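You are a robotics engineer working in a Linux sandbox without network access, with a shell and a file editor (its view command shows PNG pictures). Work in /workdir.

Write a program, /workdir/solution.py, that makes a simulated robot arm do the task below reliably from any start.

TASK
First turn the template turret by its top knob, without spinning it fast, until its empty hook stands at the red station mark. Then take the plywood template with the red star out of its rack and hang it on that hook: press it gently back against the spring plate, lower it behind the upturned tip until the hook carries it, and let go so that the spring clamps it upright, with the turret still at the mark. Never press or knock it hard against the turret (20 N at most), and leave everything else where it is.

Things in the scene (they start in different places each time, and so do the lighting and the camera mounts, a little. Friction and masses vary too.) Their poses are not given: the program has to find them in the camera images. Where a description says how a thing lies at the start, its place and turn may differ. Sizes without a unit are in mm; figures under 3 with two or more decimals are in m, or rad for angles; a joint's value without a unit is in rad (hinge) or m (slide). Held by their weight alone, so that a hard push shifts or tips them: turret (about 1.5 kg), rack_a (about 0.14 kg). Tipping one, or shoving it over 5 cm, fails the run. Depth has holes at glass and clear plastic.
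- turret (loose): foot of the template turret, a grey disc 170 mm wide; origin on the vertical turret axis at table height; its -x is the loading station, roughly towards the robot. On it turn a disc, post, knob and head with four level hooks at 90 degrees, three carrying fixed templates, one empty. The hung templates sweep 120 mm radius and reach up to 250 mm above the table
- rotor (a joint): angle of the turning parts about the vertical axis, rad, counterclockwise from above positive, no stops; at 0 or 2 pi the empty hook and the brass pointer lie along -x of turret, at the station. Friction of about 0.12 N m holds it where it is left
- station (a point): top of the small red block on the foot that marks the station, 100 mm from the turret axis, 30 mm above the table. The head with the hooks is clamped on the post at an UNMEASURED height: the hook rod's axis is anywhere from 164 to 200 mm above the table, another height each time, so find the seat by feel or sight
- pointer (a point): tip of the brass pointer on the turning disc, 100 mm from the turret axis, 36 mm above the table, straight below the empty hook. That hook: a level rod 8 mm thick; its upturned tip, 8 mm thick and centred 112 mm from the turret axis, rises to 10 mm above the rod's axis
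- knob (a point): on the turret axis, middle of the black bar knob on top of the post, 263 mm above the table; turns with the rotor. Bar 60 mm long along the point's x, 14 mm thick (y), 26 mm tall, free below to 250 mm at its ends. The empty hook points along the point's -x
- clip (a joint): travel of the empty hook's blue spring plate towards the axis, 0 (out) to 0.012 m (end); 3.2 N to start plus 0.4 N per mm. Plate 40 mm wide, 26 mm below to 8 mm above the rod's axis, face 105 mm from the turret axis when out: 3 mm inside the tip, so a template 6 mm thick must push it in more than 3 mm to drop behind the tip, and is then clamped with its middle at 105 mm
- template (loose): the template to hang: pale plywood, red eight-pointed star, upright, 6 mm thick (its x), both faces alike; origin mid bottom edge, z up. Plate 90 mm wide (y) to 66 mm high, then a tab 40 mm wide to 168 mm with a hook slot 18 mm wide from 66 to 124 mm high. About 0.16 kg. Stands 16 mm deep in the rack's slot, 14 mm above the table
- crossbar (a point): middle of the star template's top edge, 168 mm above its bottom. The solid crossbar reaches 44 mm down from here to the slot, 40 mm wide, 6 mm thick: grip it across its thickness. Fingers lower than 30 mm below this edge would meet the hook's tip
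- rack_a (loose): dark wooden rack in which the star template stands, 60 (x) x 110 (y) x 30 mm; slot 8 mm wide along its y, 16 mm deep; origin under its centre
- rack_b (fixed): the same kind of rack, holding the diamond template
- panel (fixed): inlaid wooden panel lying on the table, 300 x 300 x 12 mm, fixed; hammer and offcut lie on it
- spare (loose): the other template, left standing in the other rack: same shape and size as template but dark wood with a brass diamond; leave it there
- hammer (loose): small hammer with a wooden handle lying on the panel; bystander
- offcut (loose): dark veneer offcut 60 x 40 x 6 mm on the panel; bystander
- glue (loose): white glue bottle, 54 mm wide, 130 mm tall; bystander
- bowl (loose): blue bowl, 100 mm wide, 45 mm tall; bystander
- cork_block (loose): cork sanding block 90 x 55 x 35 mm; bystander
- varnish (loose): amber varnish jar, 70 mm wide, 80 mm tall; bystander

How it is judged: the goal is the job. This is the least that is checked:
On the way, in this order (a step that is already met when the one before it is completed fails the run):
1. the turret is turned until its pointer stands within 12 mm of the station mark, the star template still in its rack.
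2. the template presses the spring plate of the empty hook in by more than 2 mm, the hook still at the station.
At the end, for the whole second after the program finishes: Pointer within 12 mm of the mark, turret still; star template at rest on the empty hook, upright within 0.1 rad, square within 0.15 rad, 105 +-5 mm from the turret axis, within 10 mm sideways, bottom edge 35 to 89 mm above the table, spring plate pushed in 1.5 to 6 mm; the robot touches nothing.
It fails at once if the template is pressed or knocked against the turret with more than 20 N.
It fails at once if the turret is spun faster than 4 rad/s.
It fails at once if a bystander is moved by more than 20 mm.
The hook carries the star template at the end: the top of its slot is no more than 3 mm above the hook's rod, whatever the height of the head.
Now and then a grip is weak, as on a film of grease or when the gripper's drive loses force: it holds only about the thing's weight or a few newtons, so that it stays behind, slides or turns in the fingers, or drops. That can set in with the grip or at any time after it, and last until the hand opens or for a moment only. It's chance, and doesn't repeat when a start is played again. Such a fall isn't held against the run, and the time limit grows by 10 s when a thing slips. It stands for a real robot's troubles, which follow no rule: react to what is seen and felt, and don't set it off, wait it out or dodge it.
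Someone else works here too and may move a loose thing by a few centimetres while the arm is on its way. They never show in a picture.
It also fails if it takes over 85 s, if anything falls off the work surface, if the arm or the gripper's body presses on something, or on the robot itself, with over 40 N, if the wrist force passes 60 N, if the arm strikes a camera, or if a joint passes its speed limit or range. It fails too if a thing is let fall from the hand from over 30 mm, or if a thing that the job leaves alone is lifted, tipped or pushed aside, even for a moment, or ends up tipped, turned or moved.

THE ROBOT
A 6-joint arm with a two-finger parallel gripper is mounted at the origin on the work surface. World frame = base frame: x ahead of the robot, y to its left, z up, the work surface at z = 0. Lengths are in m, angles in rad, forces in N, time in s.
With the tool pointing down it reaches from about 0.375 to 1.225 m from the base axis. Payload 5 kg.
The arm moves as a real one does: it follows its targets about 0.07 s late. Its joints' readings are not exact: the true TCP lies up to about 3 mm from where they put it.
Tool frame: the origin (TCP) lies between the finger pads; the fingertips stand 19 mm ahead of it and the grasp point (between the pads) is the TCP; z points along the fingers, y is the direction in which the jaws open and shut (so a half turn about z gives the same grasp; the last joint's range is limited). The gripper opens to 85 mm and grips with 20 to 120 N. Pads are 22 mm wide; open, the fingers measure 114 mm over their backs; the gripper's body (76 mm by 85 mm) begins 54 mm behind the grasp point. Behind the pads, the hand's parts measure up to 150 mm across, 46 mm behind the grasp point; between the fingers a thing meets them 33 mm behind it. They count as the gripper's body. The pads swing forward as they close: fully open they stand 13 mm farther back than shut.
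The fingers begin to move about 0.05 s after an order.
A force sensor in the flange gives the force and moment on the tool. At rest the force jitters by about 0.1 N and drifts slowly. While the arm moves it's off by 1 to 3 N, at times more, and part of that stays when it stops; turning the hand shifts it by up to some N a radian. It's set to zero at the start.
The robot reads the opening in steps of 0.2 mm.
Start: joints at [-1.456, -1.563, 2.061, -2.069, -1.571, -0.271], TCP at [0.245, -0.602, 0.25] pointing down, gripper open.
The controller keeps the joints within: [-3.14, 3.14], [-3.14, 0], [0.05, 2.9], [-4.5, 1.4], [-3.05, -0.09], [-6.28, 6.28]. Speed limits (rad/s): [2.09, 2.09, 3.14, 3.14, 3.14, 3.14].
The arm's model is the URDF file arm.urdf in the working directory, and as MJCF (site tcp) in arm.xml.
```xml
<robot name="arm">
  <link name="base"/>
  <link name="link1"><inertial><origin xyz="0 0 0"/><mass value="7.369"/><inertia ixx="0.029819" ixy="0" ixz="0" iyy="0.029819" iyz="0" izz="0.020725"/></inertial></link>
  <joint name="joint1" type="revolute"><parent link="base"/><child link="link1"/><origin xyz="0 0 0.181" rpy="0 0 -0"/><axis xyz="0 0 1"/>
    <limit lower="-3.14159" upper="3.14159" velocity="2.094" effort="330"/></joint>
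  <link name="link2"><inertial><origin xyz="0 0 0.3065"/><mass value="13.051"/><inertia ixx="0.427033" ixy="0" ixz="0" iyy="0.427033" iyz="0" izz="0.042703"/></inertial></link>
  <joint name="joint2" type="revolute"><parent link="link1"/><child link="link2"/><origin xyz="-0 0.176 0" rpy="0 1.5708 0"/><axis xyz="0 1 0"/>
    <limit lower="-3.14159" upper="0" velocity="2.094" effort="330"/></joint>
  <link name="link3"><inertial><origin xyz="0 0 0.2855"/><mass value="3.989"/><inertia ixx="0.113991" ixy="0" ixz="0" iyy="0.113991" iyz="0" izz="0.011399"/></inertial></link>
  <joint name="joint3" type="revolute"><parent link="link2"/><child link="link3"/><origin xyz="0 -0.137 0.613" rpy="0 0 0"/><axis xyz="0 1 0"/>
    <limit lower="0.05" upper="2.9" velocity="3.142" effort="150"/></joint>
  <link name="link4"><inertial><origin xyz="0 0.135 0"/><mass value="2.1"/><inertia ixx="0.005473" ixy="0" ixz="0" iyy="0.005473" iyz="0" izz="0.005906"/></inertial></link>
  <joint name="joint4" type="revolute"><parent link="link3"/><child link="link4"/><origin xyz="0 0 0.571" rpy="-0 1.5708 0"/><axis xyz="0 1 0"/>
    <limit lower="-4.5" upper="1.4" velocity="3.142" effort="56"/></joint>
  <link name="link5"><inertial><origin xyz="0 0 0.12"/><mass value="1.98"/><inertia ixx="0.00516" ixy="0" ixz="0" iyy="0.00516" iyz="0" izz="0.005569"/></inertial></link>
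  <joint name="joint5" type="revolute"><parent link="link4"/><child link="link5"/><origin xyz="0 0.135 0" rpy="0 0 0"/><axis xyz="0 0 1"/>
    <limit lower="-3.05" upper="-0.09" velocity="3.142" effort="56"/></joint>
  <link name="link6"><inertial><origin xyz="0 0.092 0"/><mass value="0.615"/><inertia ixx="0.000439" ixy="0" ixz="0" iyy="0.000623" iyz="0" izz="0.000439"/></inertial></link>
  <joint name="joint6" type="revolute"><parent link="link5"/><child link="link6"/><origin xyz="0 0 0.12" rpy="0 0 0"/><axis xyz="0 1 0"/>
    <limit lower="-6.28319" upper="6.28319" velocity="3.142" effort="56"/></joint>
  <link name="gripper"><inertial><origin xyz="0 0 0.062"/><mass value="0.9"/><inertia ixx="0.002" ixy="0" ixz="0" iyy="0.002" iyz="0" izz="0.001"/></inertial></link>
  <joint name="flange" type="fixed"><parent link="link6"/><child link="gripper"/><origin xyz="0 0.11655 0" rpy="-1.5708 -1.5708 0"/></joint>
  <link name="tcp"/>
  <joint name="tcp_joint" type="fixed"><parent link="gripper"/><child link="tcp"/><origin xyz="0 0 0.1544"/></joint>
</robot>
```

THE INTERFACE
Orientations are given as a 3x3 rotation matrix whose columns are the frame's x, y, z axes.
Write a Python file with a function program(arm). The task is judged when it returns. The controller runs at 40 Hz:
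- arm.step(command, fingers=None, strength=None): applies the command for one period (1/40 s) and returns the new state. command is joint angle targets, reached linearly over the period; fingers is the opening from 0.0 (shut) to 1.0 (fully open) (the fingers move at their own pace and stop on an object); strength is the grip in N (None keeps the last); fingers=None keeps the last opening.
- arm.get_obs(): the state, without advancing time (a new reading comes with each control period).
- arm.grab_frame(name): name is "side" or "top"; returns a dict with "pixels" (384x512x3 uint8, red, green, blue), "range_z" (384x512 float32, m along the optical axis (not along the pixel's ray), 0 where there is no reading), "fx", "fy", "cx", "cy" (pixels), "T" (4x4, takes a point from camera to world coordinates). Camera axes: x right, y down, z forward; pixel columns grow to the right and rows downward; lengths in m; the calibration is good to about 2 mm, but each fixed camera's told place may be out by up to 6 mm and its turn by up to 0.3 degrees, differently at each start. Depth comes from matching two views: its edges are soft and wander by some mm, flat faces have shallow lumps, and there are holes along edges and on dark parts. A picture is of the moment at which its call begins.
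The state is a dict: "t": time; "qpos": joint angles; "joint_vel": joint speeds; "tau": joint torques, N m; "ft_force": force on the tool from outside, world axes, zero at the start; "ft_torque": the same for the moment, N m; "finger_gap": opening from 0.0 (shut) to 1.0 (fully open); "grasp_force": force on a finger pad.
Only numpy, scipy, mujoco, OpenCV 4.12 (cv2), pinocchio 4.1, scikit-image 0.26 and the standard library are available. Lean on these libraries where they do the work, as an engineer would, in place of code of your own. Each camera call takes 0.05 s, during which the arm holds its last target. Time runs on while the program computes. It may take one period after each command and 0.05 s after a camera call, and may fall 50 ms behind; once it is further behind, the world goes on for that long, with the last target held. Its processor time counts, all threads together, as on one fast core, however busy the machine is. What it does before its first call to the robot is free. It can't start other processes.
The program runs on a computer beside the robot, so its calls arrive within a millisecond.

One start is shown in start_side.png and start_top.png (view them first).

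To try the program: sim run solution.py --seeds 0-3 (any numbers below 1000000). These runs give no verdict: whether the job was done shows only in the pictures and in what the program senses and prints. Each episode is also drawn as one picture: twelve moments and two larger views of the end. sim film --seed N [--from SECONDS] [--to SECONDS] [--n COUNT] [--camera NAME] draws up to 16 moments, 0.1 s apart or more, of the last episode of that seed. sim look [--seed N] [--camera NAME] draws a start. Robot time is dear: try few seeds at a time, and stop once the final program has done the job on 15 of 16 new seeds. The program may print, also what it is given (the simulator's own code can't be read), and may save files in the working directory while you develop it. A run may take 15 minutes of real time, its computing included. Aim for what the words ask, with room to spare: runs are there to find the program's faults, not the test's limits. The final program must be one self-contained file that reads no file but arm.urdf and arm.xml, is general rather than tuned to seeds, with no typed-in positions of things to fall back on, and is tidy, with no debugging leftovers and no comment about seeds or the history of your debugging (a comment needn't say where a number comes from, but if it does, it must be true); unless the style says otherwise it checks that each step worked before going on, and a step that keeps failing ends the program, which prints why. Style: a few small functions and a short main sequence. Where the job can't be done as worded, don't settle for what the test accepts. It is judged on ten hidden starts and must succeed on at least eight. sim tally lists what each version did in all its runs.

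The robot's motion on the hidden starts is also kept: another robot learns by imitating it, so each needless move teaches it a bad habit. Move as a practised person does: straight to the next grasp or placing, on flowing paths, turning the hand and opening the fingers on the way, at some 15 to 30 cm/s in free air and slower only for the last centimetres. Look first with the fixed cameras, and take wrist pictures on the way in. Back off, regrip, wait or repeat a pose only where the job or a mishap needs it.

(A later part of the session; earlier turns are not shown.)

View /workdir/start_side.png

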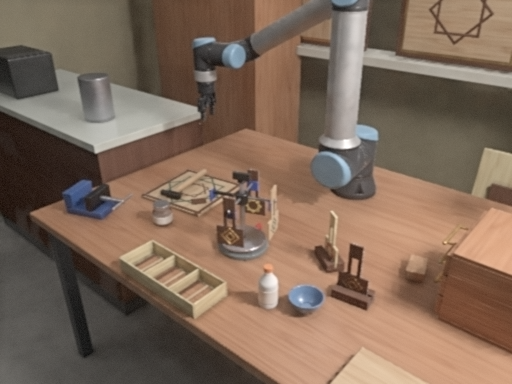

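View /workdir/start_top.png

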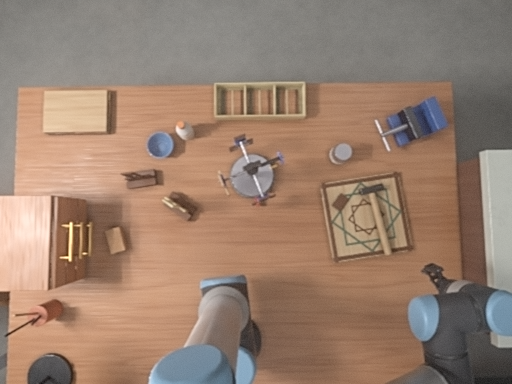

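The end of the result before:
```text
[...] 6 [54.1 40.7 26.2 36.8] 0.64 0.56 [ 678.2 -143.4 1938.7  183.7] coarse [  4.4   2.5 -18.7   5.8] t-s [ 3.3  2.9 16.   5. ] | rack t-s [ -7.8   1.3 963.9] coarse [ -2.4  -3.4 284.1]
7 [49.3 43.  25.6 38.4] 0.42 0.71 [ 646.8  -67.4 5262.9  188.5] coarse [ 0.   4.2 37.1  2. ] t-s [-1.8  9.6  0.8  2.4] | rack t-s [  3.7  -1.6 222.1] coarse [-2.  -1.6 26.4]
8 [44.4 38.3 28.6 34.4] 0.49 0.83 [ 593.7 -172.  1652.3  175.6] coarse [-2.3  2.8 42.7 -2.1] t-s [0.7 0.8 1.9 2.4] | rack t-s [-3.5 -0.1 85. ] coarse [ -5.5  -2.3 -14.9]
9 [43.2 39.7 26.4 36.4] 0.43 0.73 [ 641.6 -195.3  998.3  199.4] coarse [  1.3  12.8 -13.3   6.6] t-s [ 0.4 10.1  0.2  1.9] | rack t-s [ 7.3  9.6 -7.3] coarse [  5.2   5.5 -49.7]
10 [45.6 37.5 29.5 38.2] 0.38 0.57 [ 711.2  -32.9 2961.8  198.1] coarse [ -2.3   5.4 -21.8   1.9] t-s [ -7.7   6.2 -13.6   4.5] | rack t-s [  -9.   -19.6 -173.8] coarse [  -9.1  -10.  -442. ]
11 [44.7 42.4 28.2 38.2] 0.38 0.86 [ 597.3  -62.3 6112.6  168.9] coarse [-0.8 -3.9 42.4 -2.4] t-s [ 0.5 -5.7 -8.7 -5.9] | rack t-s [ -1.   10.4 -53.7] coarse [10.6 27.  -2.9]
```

View /workdir/dev/o1.png

View /workdir/dev/o3.png

View /workdir/dev/o2.png

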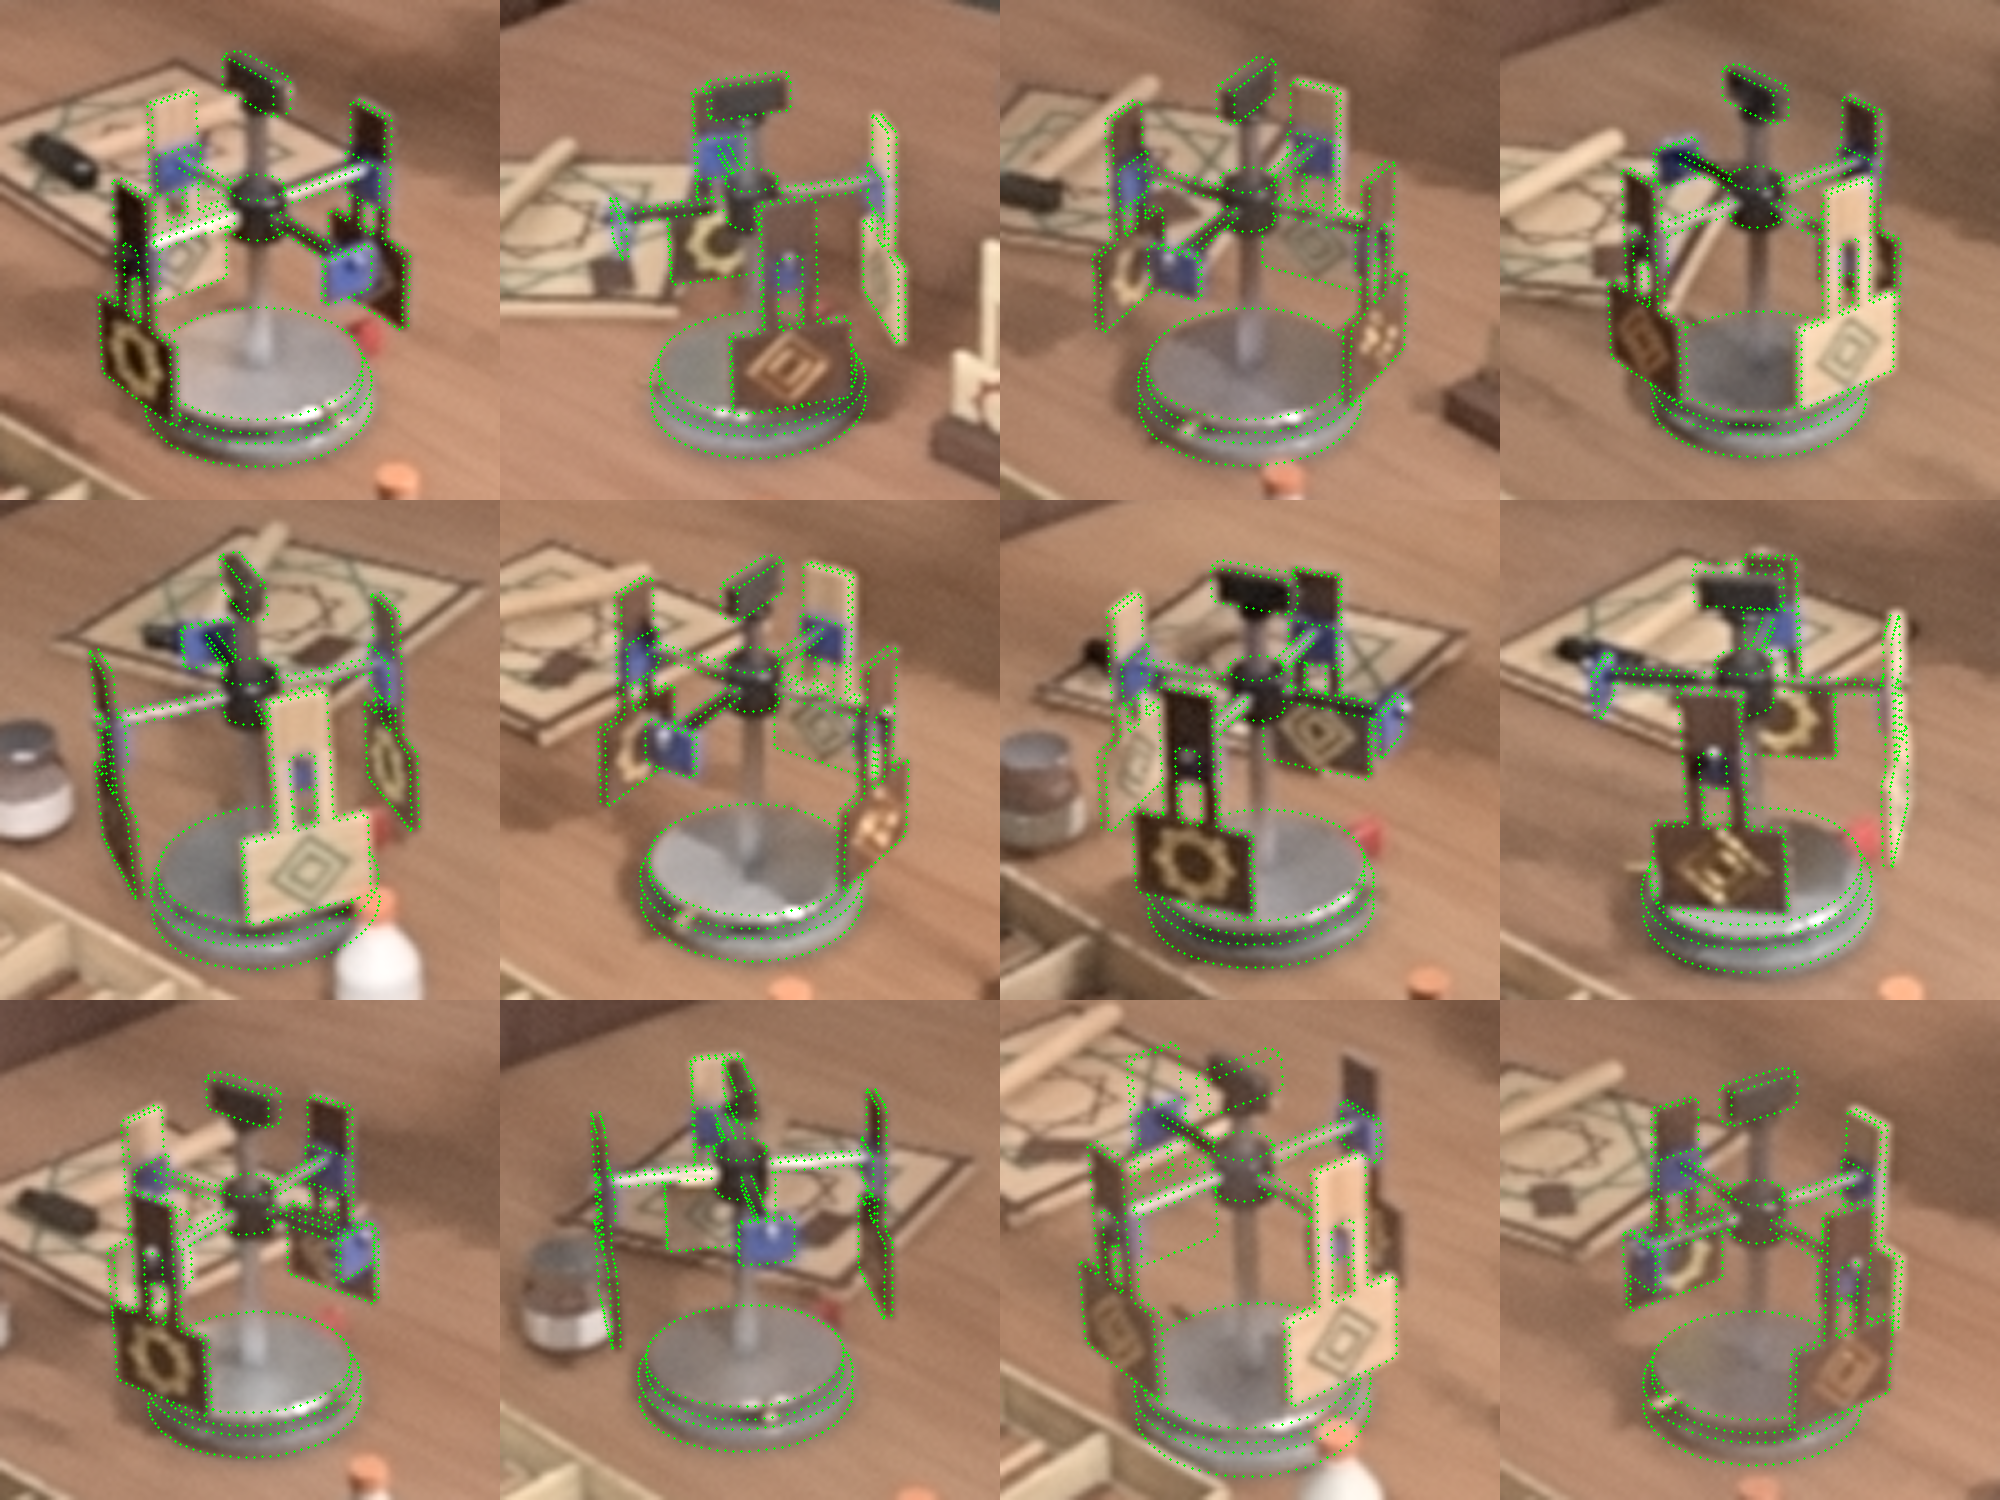

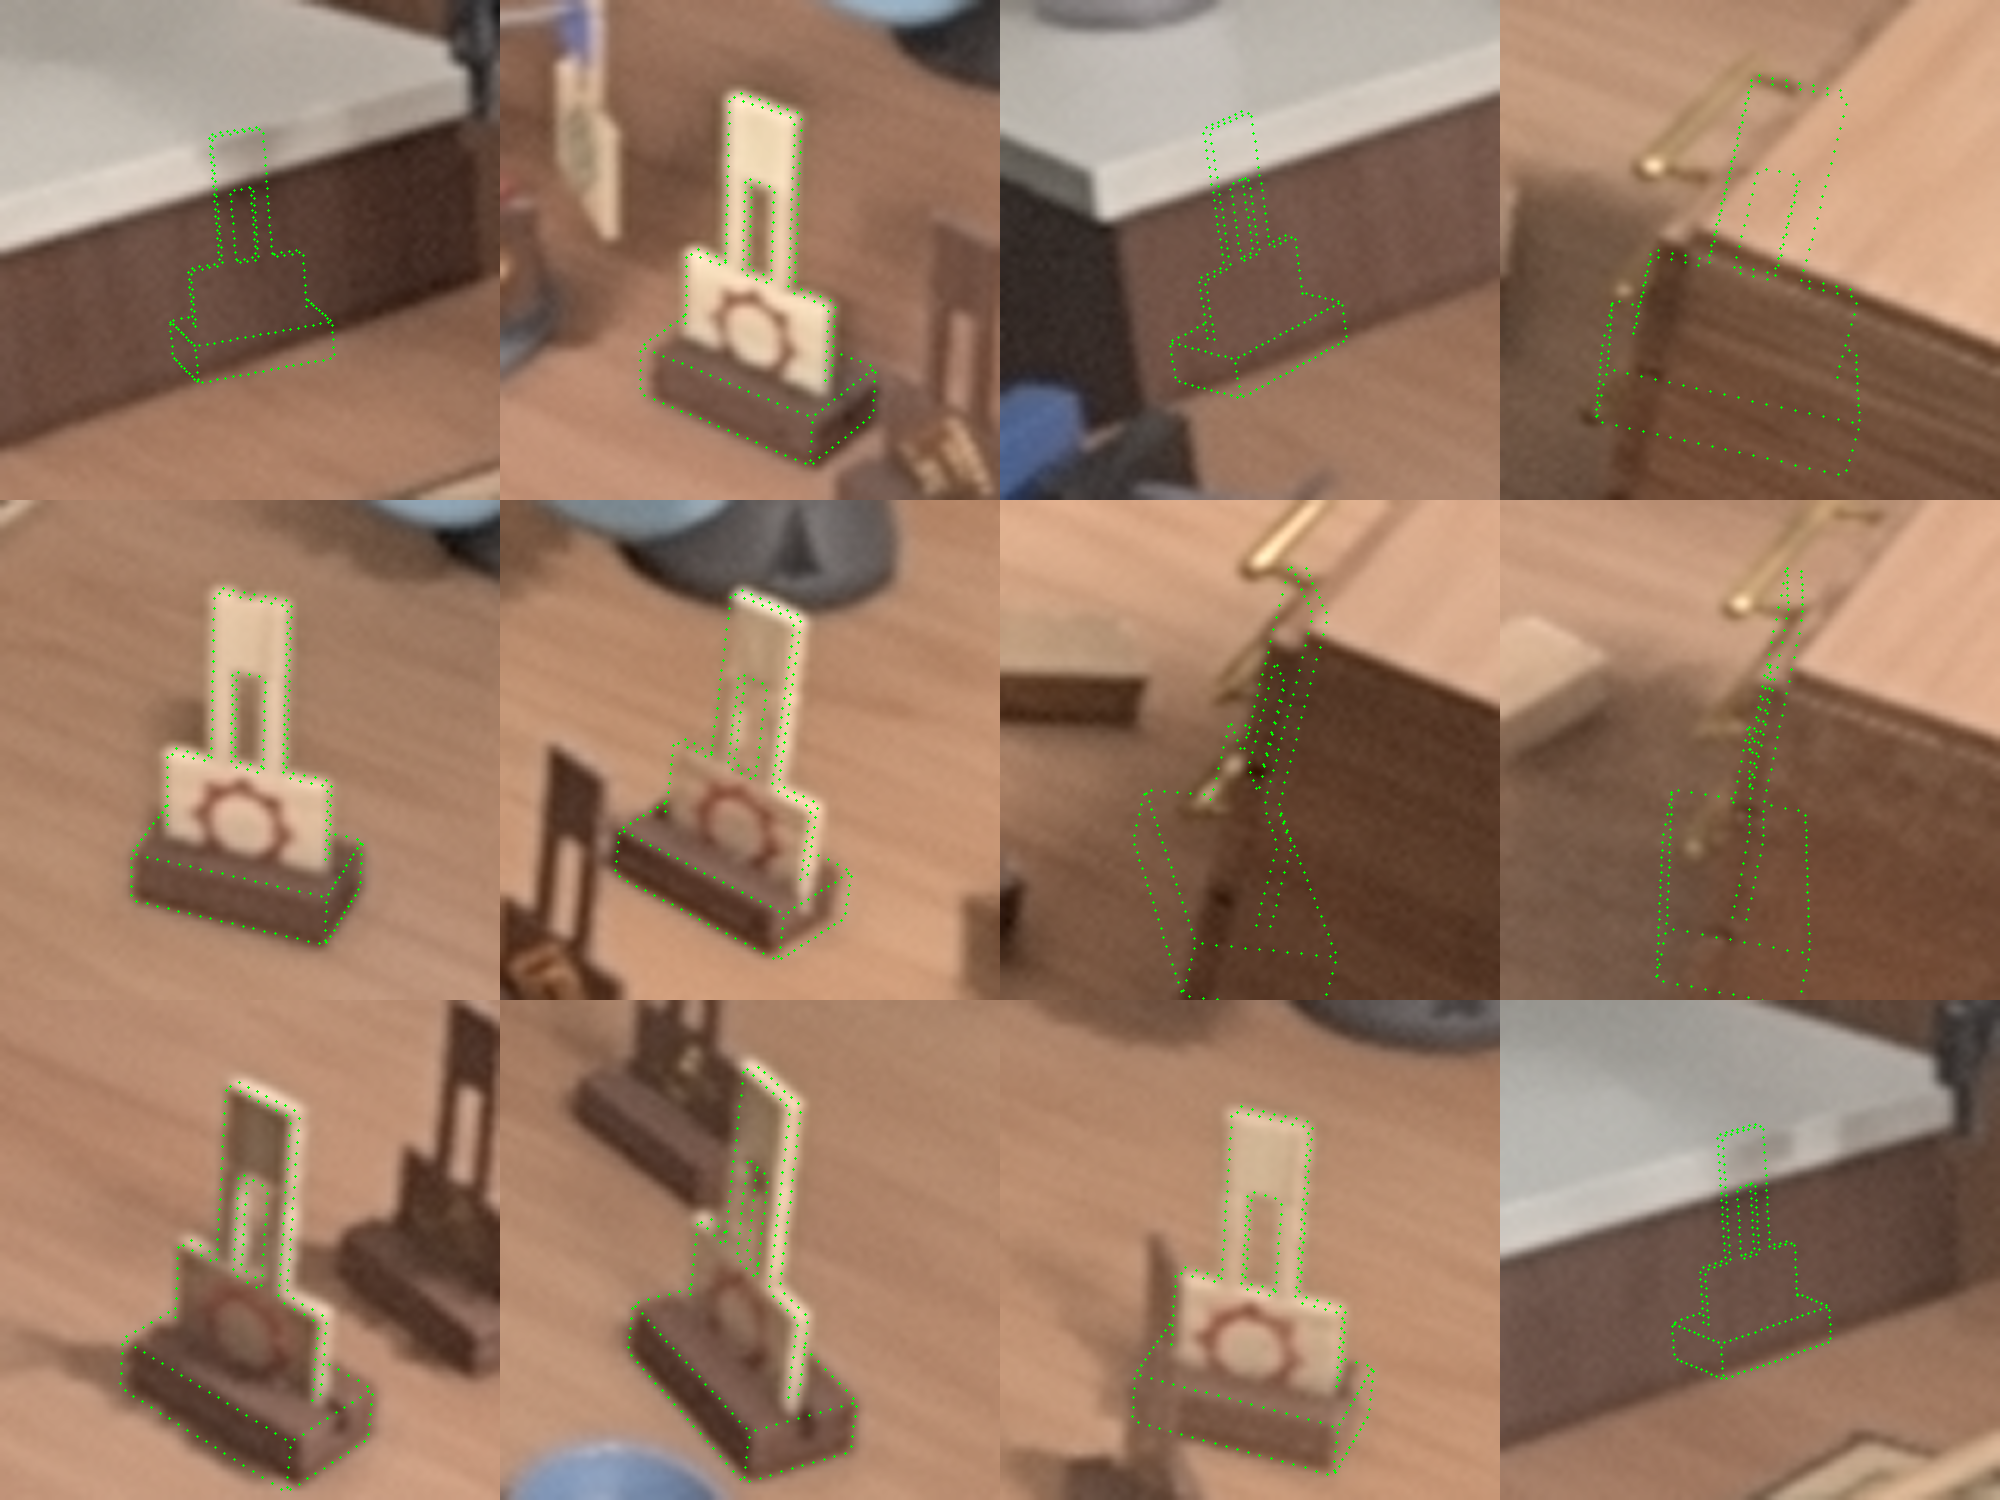

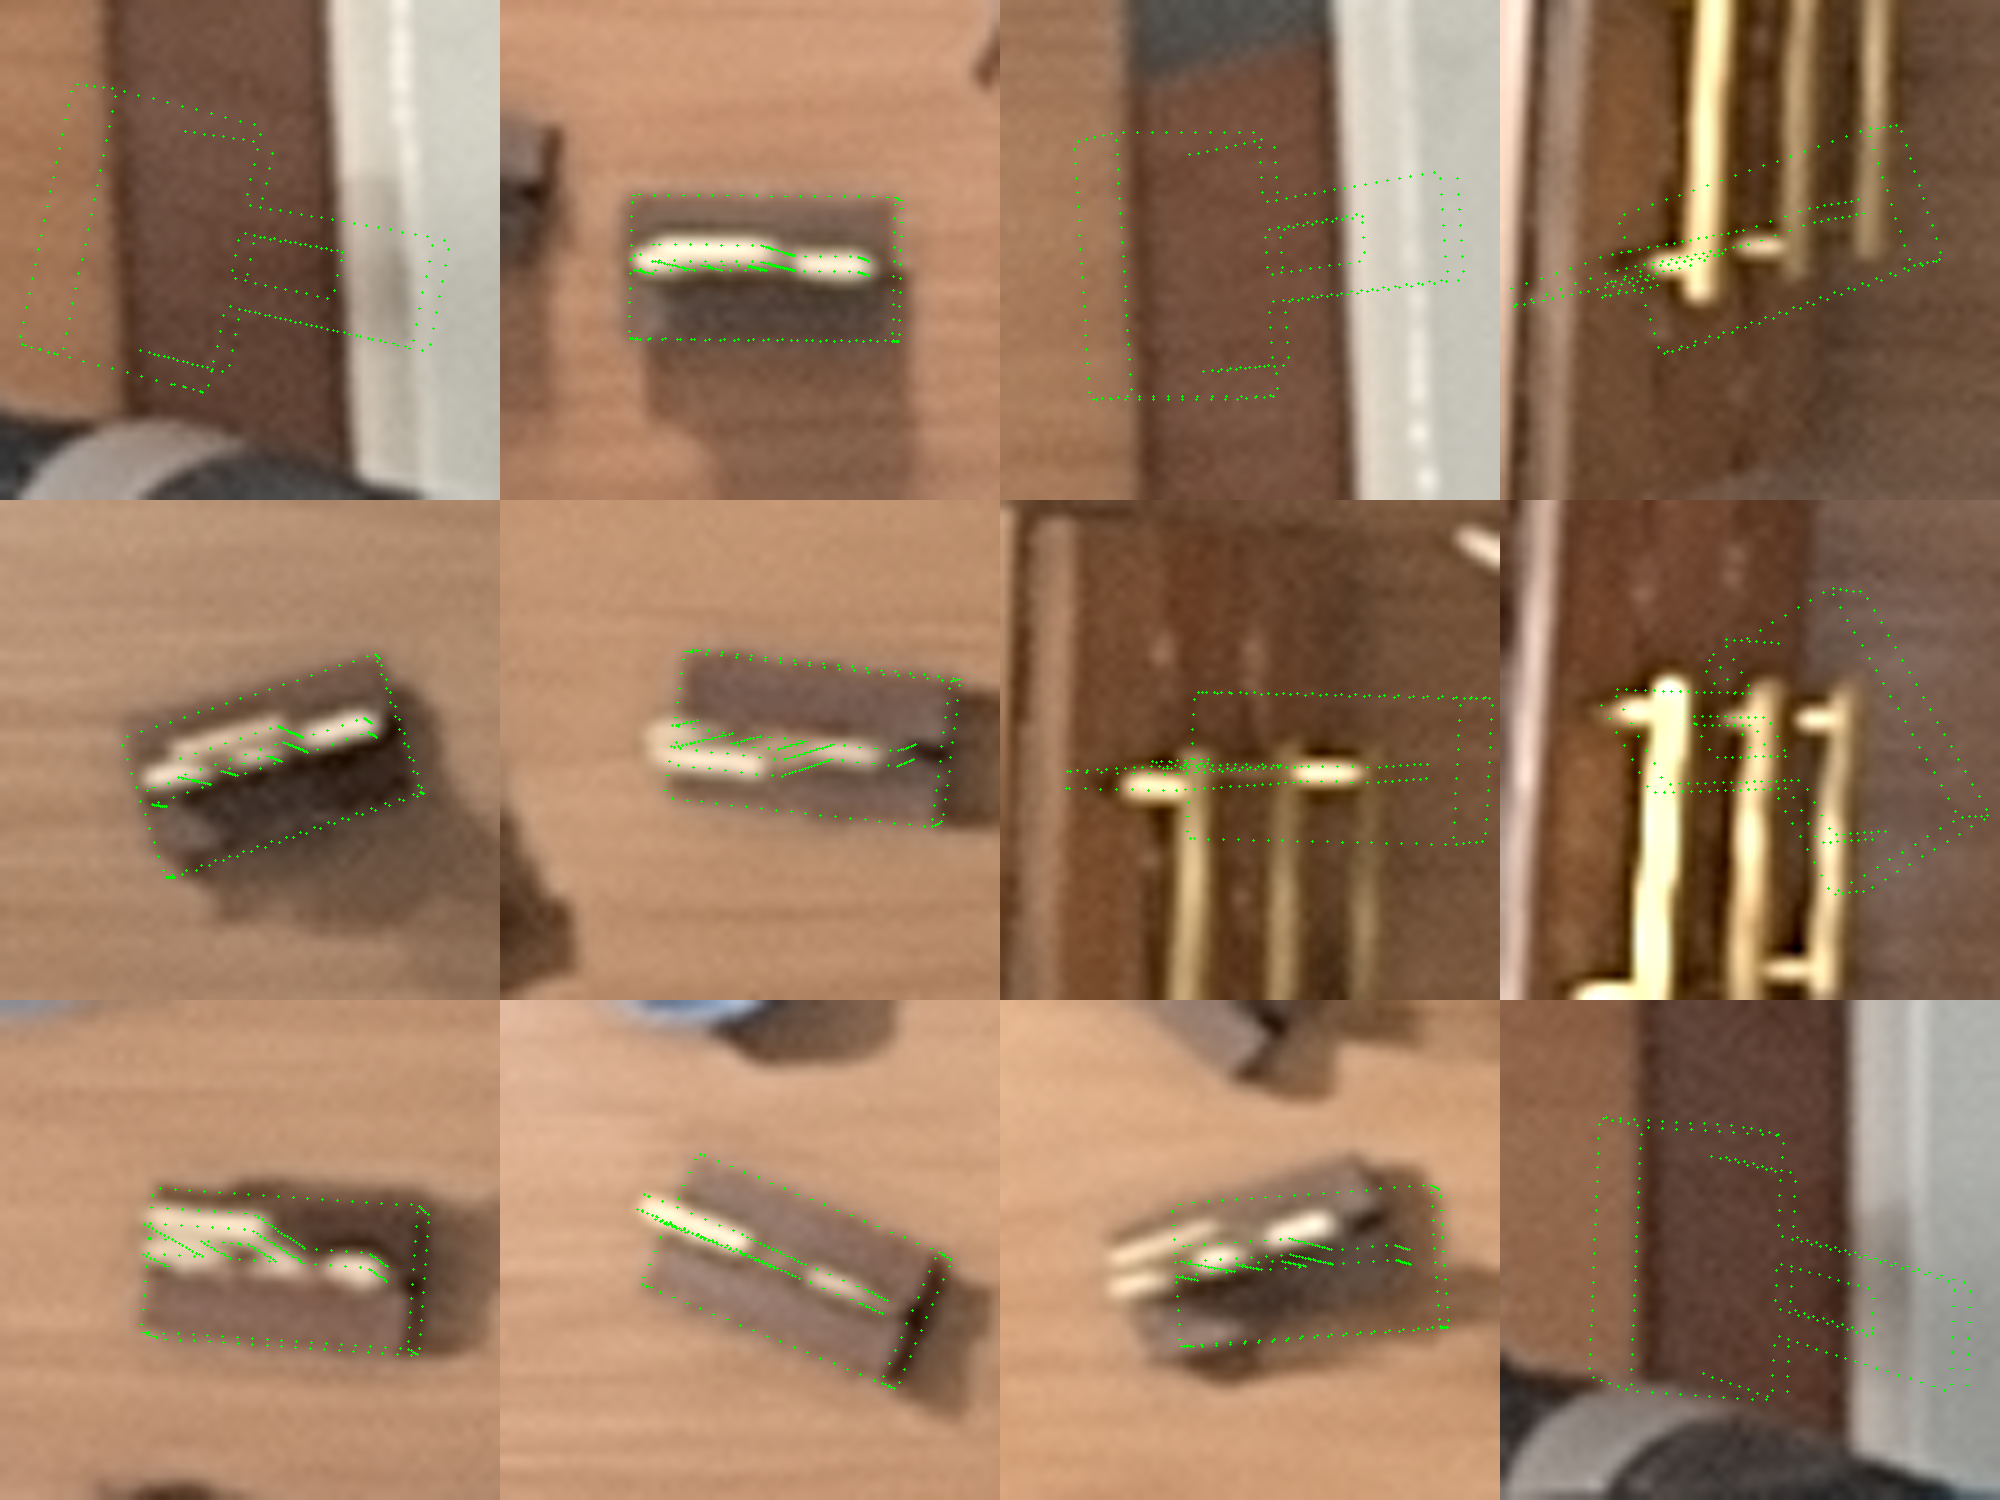

